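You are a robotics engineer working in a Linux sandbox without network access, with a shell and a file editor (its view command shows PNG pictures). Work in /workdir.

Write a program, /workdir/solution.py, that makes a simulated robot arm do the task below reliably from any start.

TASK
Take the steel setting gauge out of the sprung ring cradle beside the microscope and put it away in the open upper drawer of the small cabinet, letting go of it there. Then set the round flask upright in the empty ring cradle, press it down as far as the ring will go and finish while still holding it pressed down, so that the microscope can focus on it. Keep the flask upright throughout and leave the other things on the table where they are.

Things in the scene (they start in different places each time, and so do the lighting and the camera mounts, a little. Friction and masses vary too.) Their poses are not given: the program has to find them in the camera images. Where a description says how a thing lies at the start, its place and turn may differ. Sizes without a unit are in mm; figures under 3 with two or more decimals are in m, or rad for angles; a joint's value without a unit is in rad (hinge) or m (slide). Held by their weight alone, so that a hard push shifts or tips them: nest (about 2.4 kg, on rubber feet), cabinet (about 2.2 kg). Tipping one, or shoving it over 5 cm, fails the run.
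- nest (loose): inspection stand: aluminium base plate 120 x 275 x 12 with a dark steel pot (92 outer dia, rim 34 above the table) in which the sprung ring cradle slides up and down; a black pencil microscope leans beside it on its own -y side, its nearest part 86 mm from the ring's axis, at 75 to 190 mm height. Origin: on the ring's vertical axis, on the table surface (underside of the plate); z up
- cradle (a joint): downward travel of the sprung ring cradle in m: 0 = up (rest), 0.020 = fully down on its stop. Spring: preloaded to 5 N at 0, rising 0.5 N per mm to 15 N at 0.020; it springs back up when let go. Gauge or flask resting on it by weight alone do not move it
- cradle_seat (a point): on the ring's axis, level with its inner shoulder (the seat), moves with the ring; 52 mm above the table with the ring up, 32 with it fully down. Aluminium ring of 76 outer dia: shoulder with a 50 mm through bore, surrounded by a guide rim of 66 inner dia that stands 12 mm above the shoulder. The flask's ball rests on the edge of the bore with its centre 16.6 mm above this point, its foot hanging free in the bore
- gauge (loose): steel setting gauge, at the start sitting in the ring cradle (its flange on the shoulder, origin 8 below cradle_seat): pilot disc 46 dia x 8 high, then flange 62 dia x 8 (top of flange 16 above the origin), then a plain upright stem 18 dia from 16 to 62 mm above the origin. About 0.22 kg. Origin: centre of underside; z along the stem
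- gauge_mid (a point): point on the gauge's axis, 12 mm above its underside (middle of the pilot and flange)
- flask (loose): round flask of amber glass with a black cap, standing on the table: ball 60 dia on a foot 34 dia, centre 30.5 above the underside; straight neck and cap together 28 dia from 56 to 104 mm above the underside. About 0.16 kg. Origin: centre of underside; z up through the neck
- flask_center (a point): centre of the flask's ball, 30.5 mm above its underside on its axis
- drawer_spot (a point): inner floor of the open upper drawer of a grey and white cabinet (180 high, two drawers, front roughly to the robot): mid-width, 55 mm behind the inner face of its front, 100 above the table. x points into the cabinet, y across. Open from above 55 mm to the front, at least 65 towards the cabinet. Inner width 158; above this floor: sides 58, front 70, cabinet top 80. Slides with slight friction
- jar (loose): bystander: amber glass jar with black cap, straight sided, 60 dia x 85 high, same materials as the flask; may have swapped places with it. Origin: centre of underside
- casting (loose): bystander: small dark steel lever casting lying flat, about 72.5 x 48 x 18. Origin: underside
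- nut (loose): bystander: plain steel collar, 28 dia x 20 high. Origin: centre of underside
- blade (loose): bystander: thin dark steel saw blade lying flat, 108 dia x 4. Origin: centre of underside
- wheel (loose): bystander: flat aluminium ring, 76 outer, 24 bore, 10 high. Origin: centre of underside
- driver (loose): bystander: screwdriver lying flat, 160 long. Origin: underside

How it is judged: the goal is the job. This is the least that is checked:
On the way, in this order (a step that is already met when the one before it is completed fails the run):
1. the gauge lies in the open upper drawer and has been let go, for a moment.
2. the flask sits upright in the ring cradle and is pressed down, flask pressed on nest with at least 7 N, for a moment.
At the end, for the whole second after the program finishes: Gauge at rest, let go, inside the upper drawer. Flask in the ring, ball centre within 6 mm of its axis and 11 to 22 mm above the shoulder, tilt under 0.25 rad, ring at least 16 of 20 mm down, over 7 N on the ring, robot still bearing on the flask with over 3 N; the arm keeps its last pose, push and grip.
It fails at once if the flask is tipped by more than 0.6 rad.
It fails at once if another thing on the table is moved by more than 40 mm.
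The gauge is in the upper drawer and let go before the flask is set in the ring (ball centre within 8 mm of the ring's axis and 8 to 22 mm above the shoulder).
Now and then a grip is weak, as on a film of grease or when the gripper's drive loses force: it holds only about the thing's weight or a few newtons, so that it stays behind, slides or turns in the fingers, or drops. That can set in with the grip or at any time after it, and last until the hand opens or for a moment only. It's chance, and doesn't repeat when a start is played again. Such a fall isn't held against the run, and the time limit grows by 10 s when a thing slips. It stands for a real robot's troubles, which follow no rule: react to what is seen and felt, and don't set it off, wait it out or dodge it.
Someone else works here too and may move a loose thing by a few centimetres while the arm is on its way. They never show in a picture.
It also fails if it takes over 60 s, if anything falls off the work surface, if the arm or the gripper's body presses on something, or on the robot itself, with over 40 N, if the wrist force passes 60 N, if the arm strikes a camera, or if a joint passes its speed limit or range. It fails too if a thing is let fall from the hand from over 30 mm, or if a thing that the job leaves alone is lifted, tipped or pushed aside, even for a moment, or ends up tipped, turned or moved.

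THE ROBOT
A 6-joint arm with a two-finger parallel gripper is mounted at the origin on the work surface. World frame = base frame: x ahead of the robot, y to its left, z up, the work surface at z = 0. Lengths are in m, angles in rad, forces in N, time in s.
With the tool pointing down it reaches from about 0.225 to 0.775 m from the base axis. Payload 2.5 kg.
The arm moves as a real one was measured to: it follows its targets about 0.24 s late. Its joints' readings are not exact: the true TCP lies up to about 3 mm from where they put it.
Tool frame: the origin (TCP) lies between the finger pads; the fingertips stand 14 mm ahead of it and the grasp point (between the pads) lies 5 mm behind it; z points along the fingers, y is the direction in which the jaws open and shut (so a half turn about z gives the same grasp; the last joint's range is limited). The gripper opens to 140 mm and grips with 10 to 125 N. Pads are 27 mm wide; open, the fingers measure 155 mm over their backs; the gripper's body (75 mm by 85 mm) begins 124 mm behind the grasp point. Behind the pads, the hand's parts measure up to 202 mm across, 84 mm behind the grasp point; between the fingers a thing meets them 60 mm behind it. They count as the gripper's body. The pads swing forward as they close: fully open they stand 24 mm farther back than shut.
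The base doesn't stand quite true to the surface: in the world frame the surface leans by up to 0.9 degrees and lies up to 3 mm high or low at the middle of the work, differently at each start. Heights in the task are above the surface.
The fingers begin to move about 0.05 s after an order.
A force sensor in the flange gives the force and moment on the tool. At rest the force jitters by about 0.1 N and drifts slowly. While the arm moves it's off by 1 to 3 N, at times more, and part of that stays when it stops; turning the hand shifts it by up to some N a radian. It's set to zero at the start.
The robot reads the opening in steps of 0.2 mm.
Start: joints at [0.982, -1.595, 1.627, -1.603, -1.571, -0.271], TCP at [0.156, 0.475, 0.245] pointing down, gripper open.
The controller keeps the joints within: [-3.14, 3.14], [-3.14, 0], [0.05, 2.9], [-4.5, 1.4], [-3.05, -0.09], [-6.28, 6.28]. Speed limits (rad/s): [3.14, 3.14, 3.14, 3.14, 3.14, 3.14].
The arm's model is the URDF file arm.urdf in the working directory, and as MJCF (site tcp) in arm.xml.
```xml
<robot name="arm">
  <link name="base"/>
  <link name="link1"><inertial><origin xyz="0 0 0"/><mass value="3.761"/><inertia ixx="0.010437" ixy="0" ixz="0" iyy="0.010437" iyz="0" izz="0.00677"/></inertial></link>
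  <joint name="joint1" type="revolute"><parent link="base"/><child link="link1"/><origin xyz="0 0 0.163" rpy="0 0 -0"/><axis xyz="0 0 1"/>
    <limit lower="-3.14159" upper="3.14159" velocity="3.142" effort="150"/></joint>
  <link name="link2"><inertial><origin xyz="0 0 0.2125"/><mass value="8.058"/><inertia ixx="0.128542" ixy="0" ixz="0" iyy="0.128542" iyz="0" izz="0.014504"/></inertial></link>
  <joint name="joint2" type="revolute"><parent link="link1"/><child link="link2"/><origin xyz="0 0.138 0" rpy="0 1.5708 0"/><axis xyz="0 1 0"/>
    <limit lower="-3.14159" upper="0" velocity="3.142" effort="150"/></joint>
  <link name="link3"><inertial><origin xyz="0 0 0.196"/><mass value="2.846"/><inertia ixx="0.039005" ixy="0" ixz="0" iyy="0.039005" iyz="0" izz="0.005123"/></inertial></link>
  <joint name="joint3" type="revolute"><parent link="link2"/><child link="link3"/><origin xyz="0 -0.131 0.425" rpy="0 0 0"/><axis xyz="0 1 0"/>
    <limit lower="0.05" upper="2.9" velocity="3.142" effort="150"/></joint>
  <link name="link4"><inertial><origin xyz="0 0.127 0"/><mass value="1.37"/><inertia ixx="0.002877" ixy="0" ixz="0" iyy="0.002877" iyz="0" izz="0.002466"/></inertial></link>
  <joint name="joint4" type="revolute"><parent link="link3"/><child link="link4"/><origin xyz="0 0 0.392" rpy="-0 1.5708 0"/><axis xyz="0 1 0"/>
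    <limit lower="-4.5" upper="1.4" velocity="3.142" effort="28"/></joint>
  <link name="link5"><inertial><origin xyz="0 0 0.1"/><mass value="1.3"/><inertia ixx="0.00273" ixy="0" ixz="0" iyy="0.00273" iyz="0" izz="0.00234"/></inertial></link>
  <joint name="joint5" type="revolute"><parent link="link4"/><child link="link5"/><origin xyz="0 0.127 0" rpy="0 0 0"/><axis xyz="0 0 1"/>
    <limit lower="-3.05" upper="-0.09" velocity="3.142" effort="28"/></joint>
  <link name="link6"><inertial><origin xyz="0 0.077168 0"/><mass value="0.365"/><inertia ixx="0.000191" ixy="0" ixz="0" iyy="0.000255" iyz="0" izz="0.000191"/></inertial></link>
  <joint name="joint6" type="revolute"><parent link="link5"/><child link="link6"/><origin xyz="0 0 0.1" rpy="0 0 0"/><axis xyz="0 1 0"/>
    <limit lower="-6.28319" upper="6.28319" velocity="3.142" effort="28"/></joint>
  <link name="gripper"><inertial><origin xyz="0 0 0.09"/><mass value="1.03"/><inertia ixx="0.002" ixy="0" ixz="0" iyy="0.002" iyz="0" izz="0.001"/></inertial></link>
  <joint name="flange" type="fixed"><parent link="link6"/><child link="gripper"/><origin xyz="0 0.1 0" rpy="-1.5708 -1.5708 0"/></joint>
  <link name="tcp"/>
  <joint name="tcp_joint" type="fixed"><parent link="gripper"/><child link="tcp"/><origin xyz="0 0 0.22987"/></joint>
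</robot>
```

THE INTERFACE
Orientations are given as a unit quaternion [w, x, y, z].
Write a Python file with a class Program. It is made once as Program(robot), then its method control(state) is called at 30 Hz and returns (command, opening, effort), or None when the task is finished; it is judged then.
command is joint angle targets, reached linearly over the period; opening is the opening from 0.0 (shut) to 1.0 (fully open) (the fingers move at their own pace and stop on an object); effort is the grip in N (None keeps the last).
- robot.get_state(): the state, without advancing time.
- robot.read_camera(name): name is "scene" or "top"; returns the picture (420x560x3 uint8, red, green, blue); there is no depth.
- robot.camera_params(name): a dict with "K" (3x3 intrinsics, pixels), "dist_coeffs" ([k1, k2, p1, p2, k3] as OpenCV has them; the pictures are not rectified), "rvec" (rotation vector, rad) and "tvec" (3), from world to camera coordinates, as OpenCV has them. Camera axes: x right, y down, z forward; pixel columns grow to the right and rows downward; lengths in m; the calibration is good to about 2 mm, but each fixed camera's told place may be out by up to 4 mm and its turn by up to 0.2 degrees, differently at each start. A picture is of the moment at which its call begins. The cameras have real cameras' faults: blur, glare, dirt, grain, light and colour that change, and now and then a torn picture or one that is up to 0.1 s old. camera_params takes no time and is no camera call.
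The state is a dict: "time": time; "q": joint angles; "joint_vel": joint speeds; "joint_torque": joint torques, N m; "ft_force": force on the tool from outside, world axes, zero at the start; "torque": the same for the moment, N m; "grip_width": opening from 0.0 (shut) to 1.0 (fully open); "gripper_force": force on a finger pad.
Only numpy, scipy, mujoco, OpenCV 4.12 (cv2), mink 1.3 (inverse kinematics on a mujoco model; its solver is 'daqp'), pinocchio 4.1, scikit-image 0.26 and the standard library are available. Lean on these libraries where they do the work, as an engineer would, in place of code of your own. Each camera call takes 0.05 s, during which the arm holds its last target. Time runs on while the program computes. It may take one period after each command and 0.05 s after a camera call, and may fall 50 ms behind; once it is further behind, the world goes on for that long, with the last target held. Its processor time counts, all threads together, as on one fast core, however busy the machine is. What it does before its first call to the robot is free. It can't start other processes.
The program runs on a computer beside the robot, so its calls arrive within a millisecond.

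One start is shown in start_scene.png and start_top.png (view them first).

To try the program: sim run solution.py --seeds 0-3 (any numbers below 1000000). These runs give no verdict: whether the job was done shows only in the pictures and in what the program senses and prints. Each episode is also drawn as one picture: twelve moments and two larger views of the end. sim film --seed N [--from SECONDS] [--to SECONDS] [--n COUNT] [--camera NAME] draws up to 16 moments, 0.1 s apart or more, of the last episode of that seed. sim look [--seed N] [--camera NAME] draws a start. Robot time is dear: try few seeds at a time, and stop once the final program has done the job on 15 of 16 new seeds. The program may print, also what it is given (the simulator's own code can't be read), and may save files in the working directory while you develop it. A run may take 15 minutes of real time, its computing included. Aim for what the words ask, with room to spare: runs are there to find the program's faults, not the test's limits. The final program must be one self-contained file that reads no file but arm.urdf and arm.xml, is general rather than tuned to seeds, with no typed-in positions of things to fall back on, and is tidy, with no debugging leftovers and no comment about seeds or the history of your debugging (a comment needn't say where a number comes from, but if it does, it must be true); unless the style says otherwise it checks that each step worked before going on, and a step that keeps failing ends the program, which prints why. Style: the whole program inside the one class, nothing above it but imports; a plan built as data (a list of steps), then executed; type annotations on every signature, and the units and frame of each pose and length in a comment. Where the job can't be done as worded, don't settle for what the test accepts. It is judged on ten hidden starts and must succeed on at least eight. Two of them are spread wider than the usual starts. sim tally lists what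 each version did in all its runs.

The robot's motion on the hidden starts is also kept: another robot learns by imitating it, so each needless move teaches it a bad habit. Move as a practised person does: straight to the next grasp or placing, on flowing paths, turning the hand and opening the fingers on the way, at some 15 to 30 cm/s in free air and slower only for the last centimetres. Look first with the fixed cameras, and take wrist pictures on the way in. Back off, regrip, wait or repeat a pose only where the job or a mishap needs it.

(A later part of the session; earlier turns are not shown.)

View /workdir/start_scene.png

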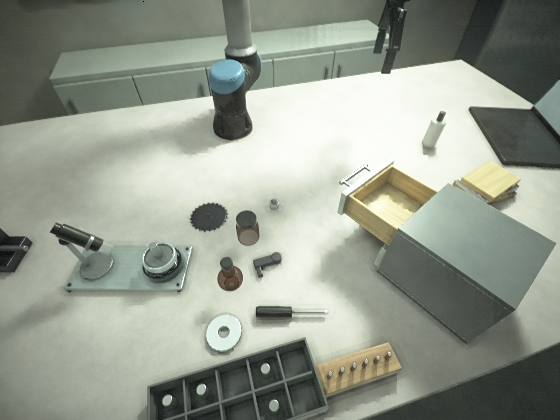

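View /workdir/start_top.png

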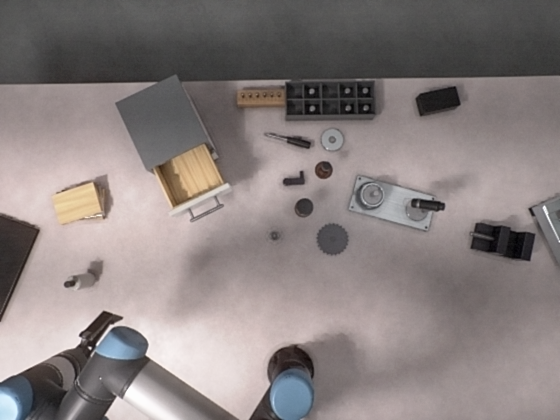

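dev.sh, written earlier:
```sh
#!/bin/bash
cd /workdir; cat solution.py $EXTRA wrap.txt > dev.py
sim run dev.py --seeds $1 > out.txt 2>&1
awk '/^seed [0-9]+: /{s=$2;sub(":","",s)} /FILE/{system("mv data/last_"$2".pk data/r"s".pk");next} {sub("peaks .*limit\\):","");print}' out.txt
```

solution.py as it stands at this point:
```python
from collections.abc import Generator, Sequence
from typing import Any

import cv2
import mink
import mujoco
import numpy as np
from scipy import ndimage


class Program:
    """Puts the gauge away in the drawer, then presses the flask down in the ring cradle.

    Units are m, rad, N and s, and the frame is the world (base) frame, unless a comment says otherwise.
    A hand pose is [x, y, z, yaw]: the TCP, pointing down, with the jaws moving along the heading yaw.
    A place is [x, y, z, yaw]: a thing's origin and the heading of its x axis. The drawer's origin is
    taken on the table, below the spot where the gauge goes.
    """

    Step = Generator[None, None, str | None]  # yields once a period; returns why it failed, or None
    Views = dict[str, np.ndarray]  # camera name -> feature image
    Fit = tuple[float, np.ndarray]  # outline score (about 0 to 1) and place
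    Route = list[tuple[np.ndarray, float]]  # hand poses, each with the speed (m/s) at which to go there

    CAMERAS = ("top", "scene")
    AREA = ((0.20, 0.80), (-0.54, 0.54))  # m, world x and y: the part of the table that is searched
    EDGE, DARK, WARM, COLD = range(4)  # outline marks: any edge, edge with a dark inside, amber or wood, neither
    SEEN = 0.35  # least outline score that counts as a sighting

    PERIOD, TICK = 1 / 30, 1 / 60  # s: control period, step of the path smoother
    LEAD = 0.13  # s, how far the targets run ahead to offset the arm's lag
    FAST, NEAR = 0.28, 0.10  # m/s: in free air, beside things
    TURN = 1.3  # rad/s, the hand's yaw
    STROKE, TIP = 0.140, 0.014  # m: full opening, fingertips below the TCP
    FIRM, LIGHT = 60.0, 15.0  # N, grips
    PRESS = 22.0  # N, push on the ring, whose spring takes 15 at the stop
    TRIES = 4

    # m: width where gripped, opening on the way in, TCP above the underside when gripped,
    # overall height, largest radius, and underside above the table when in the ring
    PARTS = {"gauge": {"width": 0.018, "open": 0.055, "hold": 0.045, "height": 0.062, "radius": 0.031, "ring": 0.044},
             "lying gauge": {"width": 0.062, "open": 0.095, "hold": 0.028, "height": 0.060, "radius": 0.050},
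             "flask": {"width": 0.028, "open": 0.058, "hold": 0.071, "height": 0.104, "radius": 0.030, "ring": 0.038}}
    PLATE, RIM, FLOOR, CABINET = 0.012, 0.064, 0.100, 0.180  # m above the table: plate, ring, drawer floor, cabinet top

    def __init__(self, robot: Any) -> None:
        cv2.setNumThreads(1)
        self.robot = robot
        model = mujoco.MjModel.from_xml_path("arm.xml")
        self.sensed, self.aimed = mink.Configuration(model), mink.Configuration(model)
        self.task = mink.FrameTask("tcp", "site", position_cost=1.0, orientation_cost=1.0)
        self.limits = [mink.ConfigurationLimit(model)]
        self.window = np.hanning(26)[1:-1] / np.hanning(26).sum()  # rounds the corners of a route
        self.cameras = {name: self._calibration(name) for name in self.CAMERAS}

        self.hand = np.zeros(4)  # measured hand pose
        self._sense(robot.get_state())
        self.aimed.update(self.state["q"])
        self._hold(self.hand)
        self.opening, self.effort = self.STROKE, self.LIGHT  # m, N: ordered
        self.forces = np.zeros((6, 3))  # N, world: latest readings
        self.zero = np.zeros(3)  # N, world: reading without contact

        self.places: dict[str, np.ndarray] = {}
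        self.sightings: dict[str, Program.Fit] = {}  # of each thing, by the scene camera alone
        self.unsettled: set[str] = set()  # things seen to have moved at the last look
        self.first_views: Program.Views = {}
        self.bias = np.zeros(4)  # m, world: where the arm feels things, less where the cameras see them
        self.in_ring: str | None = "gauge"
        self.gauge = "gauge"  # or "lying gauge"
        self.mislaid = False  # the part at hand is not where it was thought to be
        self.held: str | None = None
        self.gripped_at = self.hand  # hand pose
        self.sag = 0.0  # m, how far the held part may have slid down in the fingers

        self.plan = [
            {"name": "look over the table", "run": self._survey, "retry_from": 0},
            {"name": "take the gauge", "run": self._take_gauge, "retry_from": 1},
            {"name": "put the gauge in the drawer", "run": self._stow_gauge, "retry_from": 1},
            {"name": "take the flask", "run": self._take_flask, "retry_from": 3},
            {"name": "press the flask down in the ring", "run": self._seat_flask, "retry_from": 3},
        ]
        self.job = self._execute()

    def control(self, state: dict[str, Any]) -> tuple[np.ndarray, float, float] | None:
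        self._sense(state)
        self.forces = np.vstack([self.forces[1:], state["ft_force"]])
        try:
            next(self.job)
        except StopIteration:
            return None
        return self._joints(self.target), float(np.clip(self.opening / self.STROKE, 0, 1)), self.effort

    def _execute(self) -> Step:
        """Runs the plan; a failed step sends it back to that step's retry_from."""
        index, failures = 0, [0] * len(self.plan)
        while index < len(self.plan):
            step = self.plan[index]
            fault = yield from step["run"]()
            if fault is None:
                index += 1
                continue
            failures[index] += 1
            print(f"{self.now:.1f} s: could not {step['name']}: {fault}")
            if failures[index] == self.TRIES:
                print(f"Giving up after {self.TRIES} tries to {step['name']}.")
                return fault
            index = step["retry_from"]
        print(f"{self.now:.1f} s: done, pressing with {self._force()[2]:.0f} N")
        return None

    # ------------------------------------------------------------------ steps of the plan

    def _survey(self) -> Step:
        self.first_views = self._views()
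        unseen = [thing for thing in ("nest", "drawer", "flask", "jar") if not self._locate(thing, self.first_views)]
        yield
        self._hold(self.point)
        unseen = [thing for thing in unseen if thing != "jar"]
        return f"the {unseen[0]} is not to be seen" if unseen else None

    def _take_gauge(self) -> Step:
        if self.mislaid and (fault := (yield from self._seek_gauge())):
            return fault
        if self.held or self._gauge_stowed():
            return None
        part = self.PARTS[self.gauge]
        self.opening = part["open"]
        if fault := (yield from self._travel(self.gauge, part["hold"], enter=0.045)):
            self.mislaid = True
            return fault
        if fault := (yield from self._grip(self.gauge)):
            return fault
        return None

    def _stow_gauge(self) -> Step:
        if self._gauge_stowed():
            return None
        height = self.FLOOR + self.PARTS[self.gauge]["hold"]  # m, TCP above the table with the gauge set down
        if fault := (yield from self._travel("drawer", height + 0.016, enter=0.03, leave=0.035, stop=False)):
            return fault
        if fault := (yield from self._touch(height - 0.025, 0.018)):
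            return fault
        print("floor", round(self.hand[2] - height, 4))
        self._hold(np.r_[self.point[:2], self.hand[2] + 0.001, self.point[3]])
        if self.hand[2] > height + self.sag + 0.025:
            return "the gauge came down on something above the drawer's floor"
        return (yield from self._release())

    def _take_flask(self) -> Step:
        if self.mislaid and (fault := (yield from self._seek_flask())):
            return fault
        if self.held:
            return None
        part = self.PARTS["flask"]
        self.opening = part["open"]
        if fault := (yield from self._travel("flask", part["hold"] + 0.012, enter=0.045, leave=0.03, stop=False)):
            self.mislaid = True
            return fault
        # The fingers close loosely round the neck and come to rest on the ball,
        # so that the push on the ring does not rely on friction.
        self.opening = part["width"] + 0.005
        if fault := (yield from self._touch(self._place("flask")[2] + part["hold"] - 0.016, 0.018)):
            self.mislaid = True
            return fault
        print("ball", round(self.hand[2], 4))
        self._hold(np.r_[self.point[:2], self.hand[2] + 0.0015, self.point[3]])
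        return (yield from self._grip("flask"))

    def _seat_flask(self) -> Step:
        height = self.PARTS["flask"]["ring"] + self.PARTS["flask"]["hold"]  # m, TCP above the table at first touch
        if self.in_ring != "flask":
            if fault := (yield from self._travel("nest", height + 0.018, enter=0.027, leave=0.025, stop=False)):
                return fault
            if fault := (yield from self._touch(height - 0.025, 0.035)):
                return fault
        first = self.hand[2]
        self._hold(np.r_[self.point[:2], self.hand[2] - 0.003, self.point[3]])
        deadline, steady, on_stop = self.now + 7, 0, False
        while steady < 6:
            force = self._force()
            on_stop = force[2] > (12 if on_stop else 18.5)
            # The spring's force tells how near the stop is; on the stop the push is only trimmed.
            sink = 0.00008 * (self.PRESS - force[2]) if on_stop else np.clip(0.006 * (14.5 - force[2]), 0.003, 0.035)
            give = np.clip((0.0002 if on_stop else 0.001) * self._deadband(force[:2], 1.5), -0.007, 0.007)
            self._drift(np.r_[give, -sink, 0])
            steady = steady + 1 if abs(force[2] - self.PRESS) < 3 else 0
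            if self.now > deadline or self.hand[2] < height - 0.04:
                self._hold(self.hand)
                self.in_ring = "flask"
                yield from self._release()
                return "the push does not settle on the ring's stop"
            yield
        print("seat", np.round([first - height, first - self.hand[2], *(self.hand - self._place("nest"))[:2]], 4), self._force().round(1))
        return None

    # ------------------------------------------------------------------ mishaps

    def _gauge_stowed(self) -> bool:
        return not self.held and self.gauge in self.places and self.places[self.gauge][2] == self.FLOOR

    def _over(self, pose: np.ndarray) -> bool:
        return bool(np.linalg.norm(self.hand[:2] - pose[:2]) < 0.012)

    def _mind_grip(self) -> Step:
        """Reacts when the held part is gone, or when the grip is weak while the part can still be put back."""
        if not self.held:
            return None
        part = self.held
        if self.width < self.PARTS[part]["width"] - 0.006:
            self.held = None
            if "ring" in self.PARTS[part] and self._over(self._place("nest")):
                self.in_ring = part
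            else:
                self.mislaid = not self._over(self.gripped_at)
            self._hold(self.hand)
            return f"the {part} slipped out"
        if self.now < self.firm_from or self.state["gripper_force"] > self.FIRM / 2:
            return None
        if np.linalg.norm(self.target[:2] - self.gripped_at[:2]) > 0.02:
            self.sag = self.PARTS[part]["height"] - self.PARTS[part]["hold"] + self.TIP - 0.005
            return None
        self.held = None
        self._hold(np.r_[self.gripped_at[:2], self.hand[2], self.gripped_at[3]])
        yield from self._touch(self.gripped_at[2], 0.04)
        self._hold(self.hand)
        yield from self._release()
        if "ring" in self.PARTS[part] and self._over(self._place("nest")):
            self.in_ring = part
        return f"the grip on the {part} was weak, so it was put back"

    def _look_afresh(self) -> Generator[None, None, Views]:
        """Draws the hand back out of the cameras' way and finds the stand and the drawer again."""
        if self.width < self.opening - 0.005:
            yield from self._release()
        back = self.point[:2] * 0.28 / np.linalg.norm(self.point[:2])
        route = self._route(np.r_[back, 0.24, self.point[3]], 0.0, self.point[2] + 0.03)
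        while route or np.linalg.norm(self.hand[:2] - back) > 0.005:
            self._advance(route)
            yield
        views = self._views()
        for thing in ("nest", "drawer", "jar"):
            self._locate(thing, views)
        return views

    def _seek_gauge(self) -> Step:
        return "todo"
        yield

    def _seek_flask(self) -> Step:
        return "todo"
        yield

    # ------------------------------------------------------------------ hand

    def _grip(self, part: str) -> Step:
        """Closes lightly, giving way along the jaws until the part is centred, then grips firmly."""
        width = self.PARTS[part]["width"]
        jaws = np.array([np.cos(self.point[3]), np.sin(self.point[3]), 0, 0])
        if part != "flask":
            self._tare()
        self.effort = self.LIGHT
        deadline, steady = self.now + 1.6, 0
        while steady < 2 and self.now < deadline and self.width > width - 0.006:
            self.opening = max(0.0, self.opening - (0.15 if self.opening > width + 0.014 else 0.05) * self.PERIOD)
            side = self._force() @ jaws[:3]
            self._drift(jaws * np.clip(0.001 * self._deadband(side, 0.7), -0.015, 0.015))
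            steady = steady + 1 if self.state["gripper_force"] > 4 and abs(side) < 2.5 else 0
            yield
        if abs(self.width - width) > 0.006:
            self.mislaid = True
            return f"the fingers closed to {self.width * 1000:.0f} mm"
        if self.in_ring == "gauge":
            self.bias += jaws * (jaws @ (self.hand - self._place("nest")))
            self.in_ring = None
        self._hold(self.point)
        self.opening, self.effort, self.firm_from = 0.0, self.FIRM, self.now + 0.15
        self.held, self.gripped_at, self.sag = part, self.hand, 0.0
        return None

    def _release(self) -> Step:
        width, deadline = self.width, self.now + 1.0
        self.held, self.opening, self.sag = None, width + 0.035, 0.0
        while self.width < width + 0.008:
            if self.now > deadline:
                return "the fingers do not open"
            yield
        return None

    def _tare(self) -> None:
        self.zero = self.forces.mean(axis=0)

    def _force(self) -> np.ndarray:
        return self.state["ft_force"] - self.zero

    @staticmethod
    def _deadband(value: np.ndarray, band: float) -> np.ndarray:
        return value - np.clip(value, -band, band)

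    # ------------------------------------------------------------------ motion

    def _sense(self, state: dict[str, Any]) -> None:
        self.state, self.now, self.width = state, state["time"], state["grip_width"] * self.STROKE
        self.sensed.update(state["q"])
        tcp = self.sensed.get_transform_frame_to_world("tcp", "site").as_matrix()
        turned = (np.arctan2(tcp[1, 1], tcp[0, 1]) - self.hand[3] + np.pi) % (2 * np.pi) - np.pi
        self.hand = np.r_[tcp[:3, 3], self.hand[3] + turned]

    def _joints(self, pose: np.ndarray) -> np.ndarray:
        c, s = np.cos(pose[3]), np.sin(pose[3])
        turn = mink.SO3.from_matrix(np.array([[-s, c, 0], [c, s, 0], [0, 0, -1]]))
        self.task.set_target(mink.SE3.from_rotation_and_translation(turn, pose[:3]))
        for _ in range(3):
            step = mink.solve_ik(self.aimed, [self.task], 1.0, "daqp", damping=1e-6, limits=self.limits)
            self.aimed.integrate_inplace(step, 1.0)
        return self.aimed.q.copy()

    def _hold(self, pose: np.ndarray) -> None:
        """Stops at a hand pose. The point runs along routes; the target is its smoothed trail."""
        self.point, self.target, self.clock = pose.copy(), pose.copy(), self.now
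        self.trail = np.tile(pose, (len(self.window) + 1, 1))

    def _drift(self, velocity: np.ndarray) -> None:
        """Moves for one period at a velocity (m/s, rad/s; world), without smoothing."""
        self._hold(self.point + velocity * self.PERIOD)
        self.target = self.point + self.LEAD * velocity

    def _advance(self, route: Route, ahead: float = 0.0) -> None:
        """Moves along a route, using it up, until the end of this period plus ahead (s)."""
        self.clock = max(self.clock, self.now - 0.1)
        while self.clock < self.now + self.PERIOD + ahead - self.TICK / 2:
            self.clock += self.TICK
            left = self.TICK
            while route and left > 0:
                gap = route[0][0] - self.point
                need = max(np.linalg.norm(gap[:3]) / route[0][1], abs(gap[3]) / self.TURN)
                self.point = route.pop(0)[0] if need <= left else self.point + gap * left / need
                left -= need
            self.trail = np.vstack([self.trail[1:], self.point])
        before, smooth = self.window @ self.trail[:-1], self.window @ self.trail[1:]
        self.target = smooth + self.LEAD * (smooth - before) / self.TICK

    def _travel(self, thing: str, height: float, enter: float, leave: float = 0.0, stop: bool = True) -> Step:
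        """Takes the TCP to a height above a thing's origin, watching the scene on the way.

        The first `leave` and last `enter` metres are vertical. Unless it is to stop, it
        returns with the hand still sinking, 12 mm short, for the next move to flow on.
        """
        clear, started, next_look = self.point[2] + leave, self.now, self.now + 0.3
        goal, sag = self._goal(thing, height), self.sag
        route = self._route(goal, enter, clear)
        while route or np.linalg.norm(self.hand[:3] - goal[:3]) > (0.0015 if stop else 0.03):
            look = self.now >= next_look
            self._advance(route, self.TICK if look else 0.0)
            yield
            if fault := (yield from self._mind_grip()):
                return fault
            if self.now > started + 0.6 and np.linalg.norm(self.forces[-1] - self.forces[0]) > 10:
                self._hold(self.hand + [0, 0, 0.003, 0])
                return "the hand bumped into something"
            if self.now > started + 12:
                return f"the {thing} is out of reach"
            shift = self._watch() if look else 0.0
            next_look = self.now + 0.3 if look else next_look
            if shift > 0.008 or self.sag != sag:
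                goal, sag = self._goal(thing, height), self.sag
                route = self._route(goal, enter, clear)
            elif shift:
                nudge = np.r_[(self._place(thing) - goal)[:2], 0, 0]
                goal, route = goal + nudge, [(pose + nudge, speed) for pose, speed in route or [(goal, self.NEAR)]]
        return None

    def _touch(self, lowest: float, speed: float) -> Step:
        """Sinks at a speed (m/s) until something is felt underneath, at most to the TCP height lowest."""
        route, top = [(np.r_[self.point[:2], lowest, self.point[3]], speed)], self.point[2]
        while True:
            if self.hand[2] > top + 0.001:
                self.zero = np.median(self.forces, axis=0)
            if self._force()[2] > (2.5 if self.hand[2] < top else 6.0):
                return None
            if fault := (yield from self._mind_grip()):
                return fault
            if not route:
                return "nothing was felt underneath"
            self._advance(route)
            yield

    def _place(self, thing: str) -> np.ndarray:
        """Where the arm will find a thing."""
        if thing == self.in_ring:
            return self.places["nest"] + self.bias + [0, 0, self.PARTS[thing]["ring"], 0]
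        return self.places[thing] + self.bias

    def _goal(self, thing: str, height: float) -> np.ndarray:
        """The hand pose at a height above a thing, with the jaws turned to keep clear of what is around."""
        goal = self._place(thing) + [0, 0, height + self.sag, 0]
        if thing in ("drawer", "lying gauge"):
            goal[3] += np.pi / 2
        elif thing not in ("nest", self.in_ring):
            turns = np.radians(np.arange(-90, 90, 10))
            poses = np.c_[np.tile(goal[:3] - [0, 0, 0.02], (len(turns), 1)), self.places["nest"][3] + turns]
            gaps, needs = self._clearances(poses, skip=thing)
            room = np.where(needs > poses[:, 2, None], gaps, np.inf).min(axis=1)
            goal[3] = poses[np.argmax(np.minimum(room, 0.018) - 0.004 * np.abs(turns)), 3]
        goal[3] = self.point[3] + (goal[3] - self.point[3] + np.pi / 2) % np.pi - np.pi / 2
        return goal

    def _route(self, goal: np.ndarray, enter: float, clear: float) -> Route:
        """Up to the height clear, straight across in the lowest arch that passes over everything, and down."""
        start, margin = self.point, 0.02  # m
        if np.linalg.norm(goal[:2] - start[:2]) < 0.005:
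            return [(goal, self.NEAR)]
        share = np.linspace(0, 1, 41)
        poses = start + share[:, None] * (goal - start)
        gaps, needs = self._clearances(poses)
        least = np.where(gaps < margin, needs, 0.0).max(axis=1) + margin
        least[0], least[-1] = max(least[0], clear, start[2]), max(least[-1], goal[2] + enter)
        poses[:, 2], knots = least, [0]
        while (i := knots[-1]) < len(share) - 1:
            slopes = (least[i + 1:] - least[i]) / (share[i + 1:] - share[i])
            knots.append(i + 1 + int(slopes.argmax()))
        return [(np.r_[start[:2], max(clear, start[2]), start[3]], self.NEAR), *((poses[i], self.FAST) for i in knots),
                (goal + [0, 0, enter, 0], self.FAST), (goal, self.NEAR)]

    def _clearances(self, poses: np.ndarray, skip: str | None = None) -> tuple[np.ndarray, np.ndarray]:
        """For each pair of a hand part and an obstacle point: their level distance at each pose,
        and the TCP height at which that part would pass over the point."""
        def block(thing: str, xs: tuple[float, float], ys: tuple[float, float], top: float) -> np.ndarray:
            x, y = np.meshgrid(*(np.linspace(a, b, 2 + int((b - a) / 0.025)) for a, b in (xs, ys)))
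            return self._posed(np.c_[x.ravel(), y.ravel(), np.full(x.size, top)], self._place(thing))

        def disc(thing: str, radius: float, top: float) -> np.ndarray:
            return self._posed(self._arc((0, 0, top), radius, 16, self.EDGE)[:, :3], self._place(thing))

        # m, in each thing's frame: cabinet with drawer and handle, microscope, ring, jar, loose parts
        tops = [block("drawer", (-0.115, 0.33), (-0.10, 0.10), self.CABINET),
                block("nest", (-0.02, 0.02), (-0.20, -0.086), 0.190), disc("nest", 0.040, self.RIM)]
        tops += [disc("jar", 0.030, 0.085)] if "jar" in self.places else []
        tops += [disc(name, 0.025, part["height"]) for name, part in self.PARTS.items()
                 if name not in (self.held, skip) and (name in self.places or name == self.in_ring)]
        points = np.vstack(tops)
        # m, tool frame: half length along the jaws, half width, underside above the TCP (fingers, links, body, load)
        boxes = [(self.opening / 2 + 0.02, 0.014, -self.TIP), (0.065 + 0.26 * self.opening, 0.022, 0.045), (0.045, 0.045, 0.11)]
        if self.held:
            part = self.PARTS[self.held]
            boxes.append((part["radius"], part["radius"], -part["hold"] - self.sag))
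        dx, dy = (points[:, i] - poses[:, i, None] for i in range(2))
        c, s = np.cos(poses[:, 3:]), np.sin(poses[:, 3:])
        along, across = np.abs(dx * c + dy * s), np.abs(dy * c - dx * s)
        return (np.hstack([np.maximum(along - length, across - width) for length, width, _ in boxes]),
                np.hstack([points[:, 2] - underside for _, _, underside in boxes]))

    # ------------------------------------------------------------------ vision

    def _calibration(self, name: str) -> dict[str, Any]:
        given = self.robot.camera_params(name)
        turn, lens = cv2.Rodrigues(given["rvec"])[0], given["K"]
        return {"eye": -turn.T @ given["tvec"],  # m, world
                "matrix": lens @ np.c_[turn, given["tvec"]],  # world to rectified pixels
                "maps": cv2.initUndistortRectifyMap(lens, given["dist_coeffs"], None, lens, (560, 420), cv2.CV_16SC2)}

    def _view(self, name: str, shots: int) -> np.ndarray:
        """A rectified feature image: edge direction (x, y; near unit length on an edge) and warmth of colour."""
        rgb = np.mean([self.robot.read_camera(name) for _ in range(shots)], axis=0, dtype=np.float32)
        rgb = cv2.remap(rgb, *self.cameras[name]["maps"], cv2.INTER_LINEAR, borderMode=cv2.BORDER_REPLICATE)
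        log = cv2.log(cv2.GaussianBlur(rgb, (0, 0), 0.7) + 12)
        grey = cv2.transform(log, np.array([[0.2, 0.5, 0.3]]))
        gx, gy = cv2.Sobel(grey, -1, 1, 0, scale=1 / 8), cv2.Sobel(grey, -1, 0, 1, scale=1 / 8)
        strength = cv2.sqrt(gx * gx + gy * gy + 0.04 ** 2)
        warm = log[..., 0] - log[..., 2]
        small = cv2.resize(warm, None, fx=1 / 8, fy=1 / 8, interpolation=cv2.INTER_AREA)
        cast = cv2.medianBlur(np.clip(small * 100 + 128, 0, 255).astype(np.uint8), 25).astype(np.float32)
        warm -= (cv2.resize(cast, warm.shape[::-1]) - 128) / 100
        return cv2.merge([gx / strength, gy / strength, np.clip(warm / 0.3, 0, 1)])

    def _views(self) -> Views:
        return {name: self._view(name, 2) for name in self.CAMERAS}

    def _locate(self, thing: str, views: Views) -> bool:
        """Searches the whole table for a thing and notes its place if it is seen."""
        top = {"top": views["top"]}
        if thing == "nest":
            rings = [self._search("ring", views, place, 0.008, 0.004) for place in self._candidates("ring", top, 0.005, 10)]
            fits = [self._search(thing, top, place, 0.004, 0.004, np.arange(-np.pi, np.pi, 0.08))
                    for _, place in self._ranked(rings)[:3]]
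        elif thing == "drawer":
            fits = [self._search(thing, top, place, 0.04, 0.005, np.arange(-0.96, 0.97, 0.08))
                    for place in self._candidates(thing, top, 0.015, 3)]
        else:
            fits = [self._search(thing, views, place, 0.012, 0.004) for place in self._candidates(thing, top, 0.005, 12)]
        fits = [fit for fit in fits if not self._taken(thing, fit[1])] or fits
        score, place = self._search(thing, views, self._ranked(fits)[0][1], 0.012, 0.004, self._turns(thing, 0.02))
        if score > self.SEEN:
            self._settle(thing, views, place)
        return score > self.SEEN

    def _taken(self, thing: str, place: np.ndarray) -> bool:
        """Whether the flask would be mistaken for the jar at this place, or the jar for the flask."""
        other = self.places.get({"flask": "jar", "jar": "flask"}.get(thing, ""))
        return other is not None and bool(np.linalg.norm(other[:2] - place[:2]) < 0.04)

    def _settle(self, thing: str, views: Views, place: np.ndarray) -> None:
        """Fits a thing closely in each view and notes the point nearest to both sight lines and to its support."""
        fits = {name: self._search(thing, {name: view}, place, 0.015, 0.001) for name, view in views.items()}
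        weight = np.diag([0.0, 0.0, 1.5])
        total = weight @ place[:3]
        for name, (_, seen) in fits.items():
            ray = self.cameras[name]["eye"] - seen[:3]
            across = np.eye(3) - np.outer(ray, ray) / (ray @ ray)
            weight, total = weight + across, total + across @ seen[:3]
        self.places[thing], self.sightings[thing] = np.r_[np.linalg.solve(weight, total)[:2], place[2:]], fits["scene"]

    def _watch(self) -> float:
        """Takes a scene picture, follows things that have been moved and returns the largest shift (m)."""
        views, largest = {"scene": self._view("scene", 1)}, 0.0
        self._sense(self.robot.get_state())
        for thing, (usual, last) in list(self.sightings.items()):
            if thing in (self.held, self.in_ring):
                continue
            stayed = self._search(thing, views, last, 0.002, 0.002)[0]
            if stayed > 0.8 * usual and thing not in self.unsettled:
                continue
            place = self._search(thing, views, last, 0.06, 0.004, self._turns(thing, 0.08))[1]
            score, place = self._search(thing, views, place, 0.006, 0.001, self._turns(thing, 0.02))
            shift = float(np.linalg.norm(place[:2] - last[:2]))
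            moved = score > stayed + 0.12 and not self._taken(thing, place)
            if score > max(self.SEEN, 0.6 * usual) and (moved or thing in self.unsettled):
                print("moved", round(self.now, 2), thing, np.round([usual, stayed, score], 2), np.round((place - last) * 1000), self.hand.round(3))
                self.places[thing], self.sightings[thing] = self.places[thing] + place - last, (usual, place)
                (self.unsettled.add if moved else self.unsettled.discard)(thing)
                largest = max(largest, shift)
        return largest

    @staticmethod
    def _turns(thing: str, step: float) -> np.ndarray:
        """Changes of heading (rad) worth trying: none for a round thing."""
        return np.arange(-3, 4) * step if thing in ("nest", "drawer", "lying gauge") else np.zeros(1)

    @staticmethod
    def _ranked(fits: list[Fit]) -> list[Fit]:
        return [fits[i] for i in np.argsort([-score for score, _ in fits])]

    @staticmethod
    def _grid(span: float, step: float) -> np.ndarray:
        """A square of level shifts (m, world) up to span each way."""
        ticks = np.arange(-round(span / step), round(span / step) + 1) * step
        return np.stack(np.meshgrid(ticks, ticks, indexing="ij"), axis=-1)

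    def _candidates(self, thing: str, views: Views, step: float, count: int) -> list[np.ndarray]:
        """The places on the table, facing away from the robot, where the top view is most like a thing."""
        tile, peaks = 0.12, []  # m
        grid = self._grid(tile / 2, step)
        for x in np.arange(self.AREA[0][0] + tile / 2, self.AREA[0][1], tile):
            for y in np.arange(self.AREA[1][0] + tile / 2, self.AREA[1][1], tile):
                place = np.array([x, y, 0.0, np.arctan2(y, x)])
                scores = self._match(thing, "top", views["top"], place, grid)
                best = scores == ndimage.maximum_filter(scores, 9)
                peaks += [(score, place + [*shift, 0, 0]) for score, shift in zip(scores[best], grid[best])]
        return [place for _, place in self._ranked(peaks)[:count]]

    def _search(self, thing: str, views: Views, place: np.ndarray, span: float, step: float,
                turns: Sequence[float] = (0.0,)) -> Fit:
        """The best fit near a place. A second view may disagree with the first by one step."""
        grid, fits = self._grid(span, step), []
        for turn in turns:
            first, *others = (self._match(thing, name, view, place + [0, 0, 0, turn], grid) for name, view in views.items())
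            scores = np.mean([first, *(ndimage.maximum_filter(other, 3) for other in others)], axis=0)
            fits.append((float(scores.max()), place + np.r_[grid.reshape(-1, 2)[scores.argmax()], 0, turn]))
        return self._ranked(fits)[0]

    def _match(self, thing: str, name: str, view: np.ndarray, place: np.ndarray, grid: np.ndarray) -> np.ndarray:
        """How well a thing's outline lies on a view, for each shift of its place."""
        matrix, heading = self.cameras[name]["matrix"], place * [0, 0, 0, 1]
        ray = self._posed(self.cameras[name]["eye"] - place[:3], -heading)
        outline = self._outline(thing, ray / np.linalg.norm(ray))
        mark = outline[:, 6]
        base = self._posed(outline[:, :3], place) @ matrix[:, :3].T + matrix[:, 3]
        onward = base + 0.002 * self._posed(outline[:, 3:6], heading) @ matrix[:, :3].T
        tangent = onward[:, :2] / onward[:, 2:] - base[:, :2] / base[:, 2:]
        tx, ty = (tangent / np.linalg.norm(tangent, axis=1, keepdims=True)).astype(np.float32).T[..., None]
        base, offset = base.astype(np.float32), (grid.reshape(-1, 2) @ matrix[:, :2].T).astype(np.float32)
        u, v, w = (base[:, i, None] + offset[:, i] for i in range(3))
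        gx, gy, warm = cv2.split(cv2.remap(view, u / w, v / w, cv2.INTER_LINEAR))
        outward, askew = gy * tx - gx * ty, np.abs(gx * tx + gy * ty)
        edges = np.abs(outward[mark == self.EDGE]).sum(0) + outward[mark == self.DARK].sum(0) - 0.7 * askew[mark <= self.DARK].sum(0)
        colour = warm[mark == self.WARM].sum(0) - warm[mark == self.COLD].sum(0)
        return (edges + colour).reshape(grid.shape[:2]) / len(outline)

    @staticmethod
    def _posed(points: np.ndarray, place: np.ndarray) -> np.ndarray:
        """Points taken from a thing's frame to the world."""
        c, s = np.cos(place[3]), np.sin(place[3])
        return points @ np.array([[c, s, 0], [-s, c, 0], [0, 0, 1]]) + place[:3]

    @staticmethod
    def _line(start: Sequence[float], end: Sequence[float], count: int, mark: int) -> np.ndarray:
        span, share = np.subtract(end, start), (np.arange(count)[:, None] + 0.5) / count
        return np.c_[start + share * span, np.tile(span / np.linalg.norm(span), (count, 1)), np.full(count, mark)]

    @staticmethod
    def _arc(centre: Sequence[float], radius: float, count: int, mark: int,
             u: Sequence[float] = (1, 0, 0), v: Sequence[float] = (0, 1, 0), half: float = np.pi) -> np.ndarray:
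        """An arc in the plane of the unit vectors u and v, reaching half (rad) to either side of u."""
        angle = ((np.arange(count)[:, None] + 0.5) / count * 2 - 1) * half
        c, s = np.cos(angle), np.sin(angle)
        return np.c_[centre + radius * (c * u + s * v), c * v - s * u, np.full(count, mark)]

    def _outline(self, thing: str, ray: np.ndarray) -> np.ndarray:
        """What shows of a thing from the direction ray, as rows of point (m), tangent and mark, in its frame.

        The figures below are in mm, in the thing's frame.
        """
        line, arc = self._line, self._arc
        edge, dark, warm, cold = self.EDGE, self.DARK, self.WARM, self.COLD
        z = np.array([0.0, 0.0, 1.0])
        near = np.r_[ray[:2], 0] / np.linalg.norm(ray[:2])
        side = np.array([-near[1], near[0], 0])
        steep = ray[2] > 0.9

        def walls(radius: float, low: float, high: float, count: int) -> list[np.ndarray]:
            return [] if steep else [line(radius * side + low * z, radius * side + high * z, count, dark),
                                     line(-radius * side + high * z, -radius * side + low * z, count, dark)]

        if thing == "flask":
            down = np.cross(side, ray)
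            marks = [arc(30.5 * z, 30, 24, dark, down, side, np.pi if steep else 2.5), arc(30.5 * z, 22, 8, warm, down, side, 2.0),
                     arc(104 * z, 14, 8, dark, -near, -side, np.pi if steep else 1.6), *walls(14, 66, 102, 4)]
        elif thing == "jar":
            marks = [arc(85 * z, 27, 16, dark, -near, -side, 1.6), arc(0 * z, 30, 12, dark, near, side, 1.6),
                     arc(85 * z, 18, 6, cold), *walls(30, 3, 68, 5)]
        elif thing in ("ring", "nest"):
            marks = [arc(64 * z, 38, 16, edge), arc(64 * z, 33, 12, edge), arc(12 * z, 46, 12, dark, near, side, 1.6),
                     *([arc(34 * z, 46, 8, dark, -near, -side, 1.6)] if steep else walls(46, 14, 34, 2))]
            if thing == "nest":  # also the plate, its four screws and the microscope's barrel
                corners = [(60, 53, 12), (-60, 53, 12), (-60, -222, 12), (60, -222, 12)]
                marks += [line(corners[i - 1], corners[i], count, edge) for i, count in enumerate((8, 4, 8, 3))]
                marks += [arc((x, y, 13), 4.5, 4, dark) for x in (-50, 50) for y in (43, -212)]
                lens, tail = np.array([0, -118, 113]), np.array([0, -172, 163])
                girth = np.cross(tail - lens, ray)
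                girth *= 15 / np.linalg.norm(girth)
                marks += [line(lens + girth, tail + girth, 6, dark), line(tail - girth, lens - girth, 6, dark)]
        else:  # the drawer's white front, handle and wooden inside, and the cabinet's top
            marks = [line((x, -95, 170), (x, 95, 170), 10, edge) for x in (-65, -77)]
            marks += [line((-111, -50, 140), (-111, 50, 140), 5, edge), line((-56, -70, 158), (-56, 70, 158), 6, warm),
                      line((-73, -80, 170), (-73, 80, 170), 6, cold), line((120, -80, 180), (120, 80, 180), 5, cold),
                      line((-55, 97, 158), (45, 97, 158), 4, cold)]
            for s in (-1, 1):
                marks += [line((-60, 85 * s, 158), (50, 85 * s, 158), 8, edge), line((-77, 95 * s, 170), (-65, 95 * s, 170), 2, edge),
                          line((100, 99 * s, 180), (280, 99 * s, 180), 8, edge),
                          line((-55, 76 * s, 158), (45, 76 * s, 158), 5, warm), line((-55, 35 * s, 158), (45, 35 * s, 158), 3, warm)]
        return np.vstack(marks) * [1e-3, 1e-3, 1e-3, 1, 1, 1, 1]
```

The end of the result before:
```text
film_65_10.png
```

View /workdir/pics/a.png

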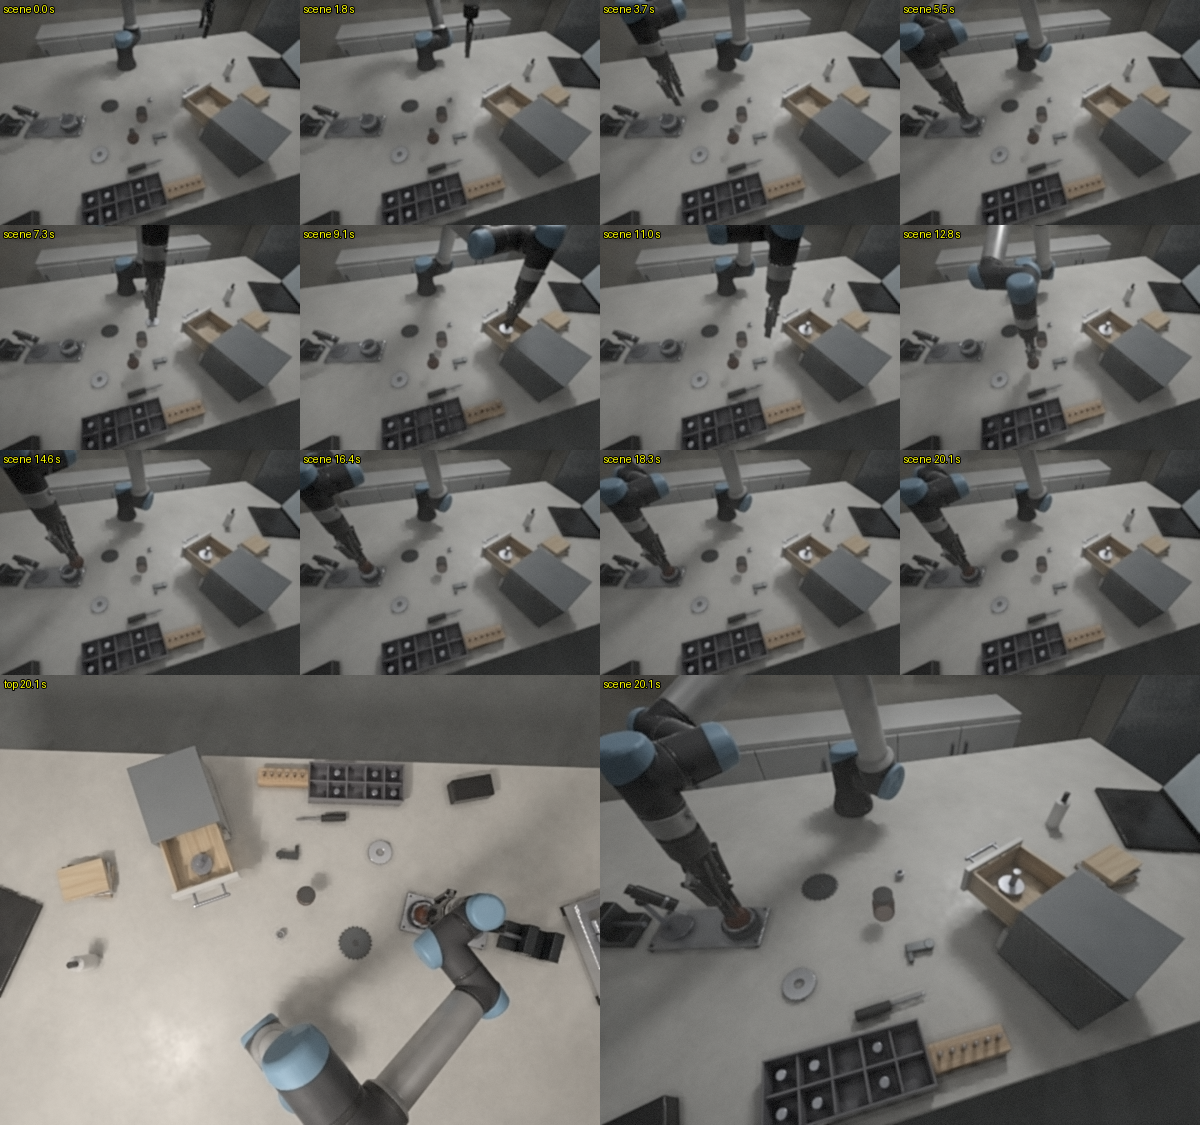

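```bash
cd /workdir; python - <<'E'
s=open('solution.py').read()
def rep(a,b,n=1):
    global s
    assert s.count(a)>=1,a
    s=s.replace(a,b)
old=s[s.index('    def _look_afresh'):s.index('    # ------------------------------------------------------------------ hand')]
rep(old,'''    def _look_afresh(self) -> Generator[None, None, Views]:
        """Draws the hand back out of the cameras' way and finds the stand, the drawer and the jar again."""
        if self.state["gripper_force"] > 1:
            yield from self._release()
        back = np.r_[self.point[:2] * 0.28 / np.linalg.norm(self.point[:2]), 0.24, self.point[3]]  # hand pose
        route = self._route(back, 0.0, self.point[2] + 0.03)
        while route:
            self._advance(route)
            yield
        while np.linalg.norm(self.target - back) > 0.001:
            self._advance(route)
            yield
        views = self._views()
        for thing in ("nest", "drawer", "jar"):
            self._locate(thing, views)
        return views

    def _seek_gauge(self) -> Step:
        """Looks for a gauge, upright or on its side, that was not there at the start; failing that, in the ring."""
        lost_at = self.hand
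        views = yield from self._look_afresh()
        self._forget(self.gauge)
        top, found = {"top": views["top"]}, []
        for name, turns in (("gauge", [0.0]), ("lying gauge", np.arange(0, 2 * np.pi, np.pi / 10))):
            for centre, span, seen_by in ((np.r_[lost_at[:2], self.PLATE / 2, 0], 0.2, views),
                                          (self.places["drawer"] + [0, 0, self.FLOOR, 0], 0.055, top),
                                          (np.r_[lost_at[:2], self.CABINET, 0], 0.1, views)):
                for turn in turns:
                    grid, origin = self._grid(span, 0.004), centre + [0, 0, 0, turn]
                    before = self._match(name, "top", self.first_views["top"], origin, grid)
                    news = self._match(name, "top", views["top"], origin, grid) - ndimage.maximum_filter(before, 3).clip(0)
                    for _, place in self._ranked(self._peaks(news, origin, grid))[:3]:
                        if not self._taken(name, place):
                            found.append((name, seen_by, self._search(name, seen_by, place, 0.008, 0.004)))
        name, seen_by, (score, place) = found[int(np.argmax([fit[0] for _, _, fit in found]))]
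        print("seek", name, round(score, 2), place.round(3), sorted([(round(f[0], 2), n, f[1].round(2).tolist()) for n, _, f in found], reverse=True)[1:4])
        if score > self.SEEN:
            self.gauge, self.in_ring = name, None
            self._settle(name, views, self._search(name, seen_by, place, 0.008, 0.002, self._turns(name, 0.05))[1])
        elif self._in_ring("gauge", views) > self.SEEN:
            self.gauge = self.in_ring = "gauge"
        else:
            return "the gauge is not to be seen"
        self.mislaid = False
        return None

    def _seek_flask(self) -> Step:
        """Looks for the flask in the ring or on the table, and makes sure that it stands upright."""
        views = yield from self._look_afresh()
        print("ring", self._in_ring("flask", views))
        self.in_ring = "flask" if self._in_ring("flask", views) > 0.5 else None
        if not self.in_ring:
            if not self._locate("flask", views):
                return "the flask is not to be seen"
            neck = self._search("neck", {"scene": views["scene"]}, self.sightings["flask"][1], 0.004, 0.002)[0]
            print("neck", neck, self.sightings["flask"])
            if neck < 0.25:
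                return "the flask has fallen over"
        self.mislaid = False
        return None

    def _in_ring(self, part: str, views: Views) -> float:
        """The outline score of a part sitting in the ring."""
        return self._search(part, views, self.places["nest"] + [0, 0, self.PARTS[part]["ring"], 0], 0.008, 0.004)[0]

    def _forget(self, thing: str) -> None:
        self.places.pop(thing, None)
        self.sightings.pop(thing, None)

''')
rep('''        """Whether the flask would be mistaken for the jar at this place, or the jar for the flask."""
        other = self.places.get({"flask": "jar", "jar": "flask"}.get(thing, ""))
        return other is not None and bool(np.linalg.norm(other[:2] - place[:2]) < 0.04)
''','''        """Whether another round thing, which could be mistaken for this one, is known to stand at a place."""
        others = {"flask", "jar", "nest"} & set(self.places) - {thing, self.held}
        return any(np.linalg.norm(self.places[other][:2] - place[:2]) < 0.04 for other in others)
''')
rep('''                scores = self._match(thing, "top", views["top"], place, grid)
                best = scores == ndimage.maximum_filter(scores, 9)
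                peaks += [(score, place + [*shift, 0, 0]) for score, shift in zip(scores[best], grid[best])]
        return [place for _, place in self._ranked(peaks)[:count]]
''','''                peaks += self._peaks(self._match(thing, "top", views["top"], place, grid), place, grid)
        return [place for _, place in self._ranked(peaks)[:count]]

    @staticmethod
    def _peaks(scores: np.ndarray, place: np.ndarray, grid: np.ndarray) -> list[Fit]:
        best = scores == ndimage.maximum_filter(scores, 9)
        return [(score, place + [*shift, 0, 0]) for score, shift in zip(scores[best], grid[best])]
''')
rep('''        if thing == "flask":
            down = np.cross(side, ray)
            marks = [arc(30.5 * z, 30, 24, dark, down, side, np.pi if steep else 2.5), arc(30.5 * z, 22, 8, warm, down, side, 2.0),
                     arc(104 * z, 14, 8, dark, -near, -side, np.pi if steep else 1.6), *walls(14, 66, 102, 4)]
''','''        if thing in ("neck", "flask"):
            marks = [arc(104 * z, 14, 8, dark, -near, -side, np.pi if steep else 1.6), *walls(14, 66, 102, 4)]
            if thing == "flask":
                down = np.cross(side, ray)
                marks += [arc(30.5 * z, 30, 24, dark, down, side, np.pi if steep else 2.5),
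                          arc(30.5 * z, 22, 8, warm, down, side, 2.0)]
        elif thing in ("gauge", "lying gauge"):
            # Lying, it rests on its flange and the tip of its stem; its origin is then below the flange's middle.
            axis, flange = (z, 12 * z) if thing == "gauge" else (np.array([0.902, 0, -0.432]), 29.7 * z)
            facing = np.sign(axis @ ray)
            v = np.cross(axis, ray) / np.linalg.norm(np.cross(axis, ray))
            u = np.cross(v, axis)
            marks = [arc(flange + 4 * facing * axis, 31, 20, edge, u, v), arc(flange - 4 * facing * axis, 31, 6, edge, u * facing, v, 1.3),
                     arc(flange + 50 * axis, 9, 6, edge, u, v)]
            if abs(axis @ ray) < 0.9:
                marks += [line(flange + 15 * axis + r * v, flange + 50 * axis + r * v, 4, edge) for r in (-9, 9)]
''')
rep('''            self.sag = self.PARTS[part]["height"] - self.PARTS[part]["hold"] + self.TIP - 0.005
''','''            self.sag = 0.02
''')
rep('''            if shift > 0.008 or self.sag != sag:
''','''            sidestep = thing == "drawer" and np.linalg.norm((self._place(thing) - self.hand)[:2]) < 0.05
            if shift > 0.008 and not sidestep or self.sag != sag and not sidestep:
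''')
rep('''        return (yield from self._release())
''','''        self._forget(self.gauge)
        self.places[self.gauge] = np.r_[self.hand[:2], self.FLOOR, 0]
        return (yield from self._release())
''')
rep('part["hold"] + 0.012, enter=0.045','part["hold"] + 0.010, enter=0.045')
rep('''        self.sag = 0.0  # m, how''','''        self.firm_from = 0.0  # s, when the firm grip has had time to build up
        self.sag = 0.0  # m, how''')
# drawer origin 5 mm further in
for a,b in [('in (-65, -77)]','in (-70, -82)]'),('(-111, -50, 140), (-111, 50','(-116, -50, 140), (-116, 50'),('(-56, -70, 158), (-56,','(-61, -70, 158), (-61,'),
 ('(-73, -80, 170), (-73,','(-78, -80, 170), (-78,'),('(120, -80, 180), (120,','(115, -80, 180), (115,'),('(-55, 97, 158), (45,','(-60, 97, 158), (40,'),
 ('(-60, 85 * s, 158), (50,','(-65, 85 * s, 158), (45,'),('(-77, 95 * s, 170), (-65,','(-82, 95 * s, 170), (-70,'),('(100, 99 * s, 180), (280','(95, 99 * s, 180), (275'),
 ('(-55, 76 * s, 158), (45,','(-60, 76 * s, 158), (40,'),('(-55, 35 * s, 158), (45,','(-60, 35 * s, 158), (40,'),('(-0.115, 0.33)','(-0.12, 0.32)')]: rep(a,b)
open('solution.py','w').write(s)
E
cat > drop.txt <<'E'

_P0=Program
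class Program(_P0):
    WHAT='gauge'
    def control(s,st):
        out=super().control(st)
        if not hasattr(s,'dt'):
            s.dt=None; s.far=[0.06,0.13,0.2,0.28,0.36,0.45][int(abs(s.robot.camera_params('top')['tvec'][1])*1e6)%6]*(1 if s.WHAT=='gauge' else .35)
        if s.dt is None and s.held==s.WHAT and np.linalg.norm(s.hand[:2]-s.gripped_at[:2])>s.far:
            s.dt=s.now; print('DROP',round(s.now,2),s.hand.round(3))
        if out and s.dt is not None and s.now<s.dt+.16: return out[0],(s.PARTS[s.WHAT]['width']+.004)/.14,out[2]
        return out
E
sed "s/WHAT='gauge'$/WHAT='flask'/" drop.txt > dropf.txt
EXTRA=drop.txt ./dev.sh 24-27 | grep -v -e printed: | cut -c1-260
```

```text
seed 24: stopped at 25.38 s: the force at the wrist passed 60 N (25.38 s, 1.75 s of it while the program computed)
   {'wrist_N': 61.92, 'joint_speed': 0.45}; upsets: ['cabinet was moved 35 mm at 22.1 s']
    DROP 6.45 [ 0.545  0.084  0.21  -0.561]
    6.8 s: could not put the gauge in the drawer: the gauge slipped out
    seek gauge 0.48 [0.632 0.117 0.006 0.   ] [(0.41, 'lying gauge', [0.66, 0.12, 0.01, 3.14]), (0.41, 'lying gauge', [0.65, 0.12, 0.01, 2.83]), (0.41, 'lying gauge', [0.47, 0.34, 0.1, 3.55])]
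    12.0 s: could not put the gauge in the drawer: the gauge slipped out
    moved 12.37 gauge [0.52 0.36 0.54] [12. 13.  0.  0.] [0.633 0.116 0.063 0.009]
    moved 12.75 gauge [0.52 0.38 0.55] [-13. -13.   0.   0.] [0.631 0.116 0.064 0.009]
    moved 13.13 gauge [0.52 0.51 0.52] [-1.  3.  0.  0.] [0.633 0.118 0.093 0.009]
    14.2 s: could not take the gauge: the fingers closed to 11 mm
    seek lying gauge 0.48 [0.618 0.159 0.006 3.142] [(0.45, 'gauge', [0.6, 0.17, 0.01, 0.0]), (0.43, 'lying gauge', [0.62, 0.16, 0.01, 2.83]), (0.43, 'lying gauge', [0.59, 0.16, 0.01, 0.94])]
    floor 0.0084
    moved 23.38 drawer [0.7  0.4  0.52] [-30. -14.   0.   0.] [0.526 0.39  0.156 1.975]
    moved 23.77 drawer [0.7  0.58 0.58] [-2.  0.  0.  0.] [0.531 0.359 0.213 2.077]
    25.3 s: could not take the flask: the hand bumped into something
seed 25: ran (19.44 s, 1.06 s of it while the program computed)
   {'wrist_N': 18.03, 'joint_speed': 0.29}
    DROP 6.31 [ 0.592 -0.195  0.171 -0.317]
    6.6 s: could not put the gauge in the drawer: the gauge slipped out
    seek lying gauge 0.4 [0.589 0.265 0.1   3.297] [(0.4, 'gauge', [0.56, -0.18, 0.01, 0.0]), (0.34, 'lying gauge', [0.59, -0.18, 0.01, 2.83]), (0.34, 'lying gauge', [0.58, -0.17, 0.01, 3.77])]
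    ball 0.0668
    seat [ 0.0001  0.0232  0.0018 -0.0007] [-2.1  1.2 20.7]
    18.1 s: done, pressing with 21 N
    WEAK [6.38] [6.58] 0.0
seed 26: ran (19.64 s, 0.89 s of it while the program computed)
   {'wrist_N': 19.6, 'joint_speed': 0.35}
    DROP 7.25 [ 0.594  0.199  0.244 -0.852]
    7.5 s: could not put the gauge in the drawer: the gauge slipped out
    seek lying gauge 0.47 [0.555 0.423 0.1   4.744] [(0.45, 'lying gauge', [0.54, 0.41, 0.1, 5.06]), (0.4, 'lying gauge', [0.58, 0.41, 0.1, 5.06]), (0.38, 'lying gauge', [0.65, 0.3, 0.1, 5.06])]
    ball 0.0655
    seat [-0.0021  0.0227  0.0012 -0.0012] [-2.7  0.9 20.2]
    18.3 s: done, pressing with 20 N
    WEAK [7.32] [7.52] 0.0
seed 27: ran (22.52 s, 1.02 s of it while the program computed)
   {'wrist_N': 17.85, 'joint_speed': 0.37}; upsets: ['flask was moved 32 mm at 2.6 s']
    moved 2.85 flask [0.92 0.08 0.92] [-27.  18.   0.   0.] [ 0.461 -0.003  0.177 -0.156]
    moved 3.23 flask [0.92 0.92 0.92] [0. 0. 0. 0.] [ 0.498 -0.064  0.178 -0.136]
    6.4 s: could not put the gauge in the drawer: the grip on the gauge was weak, so it was put back
    DROP 9.62 [ 0.491  0.256  0.245 -1.068]
    9.9 s: could not put the gauge in the drawer: the gauge slipped out
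    seek gauge 0.8 [0.489 0.308 0.1   0.344] [(0.49, 'gauge', [0.5, 0.33, 0.01, 0.0]), (0.43, 'gauge', [0.43, 0.36, 0.1, 0.34]), (0.41, 'lying gauge', [0.49, 0.29, 0.1, 1.91])]
    ball 0.0716
    seat [ 0.0024  0.0251 -0.0024 -0.0004] [-3.1  1.6 20.1]
    21.2 s: done, pressing with 20 N
    WEAK [ 6.18  9.68 16.89] [ 6.22  9.88 21.22] 0.0
seed 24 drawn, picture: /workdir/pics/film_69_24.png
seed 25 drawn, picture: /workdir/pics/film_69_25.png
seed 26 drawn, picture: /workdir/pics/film_69_26.png
seed 27 drawn, picture: /workdir/pics/film_69_27.png
4 run
```

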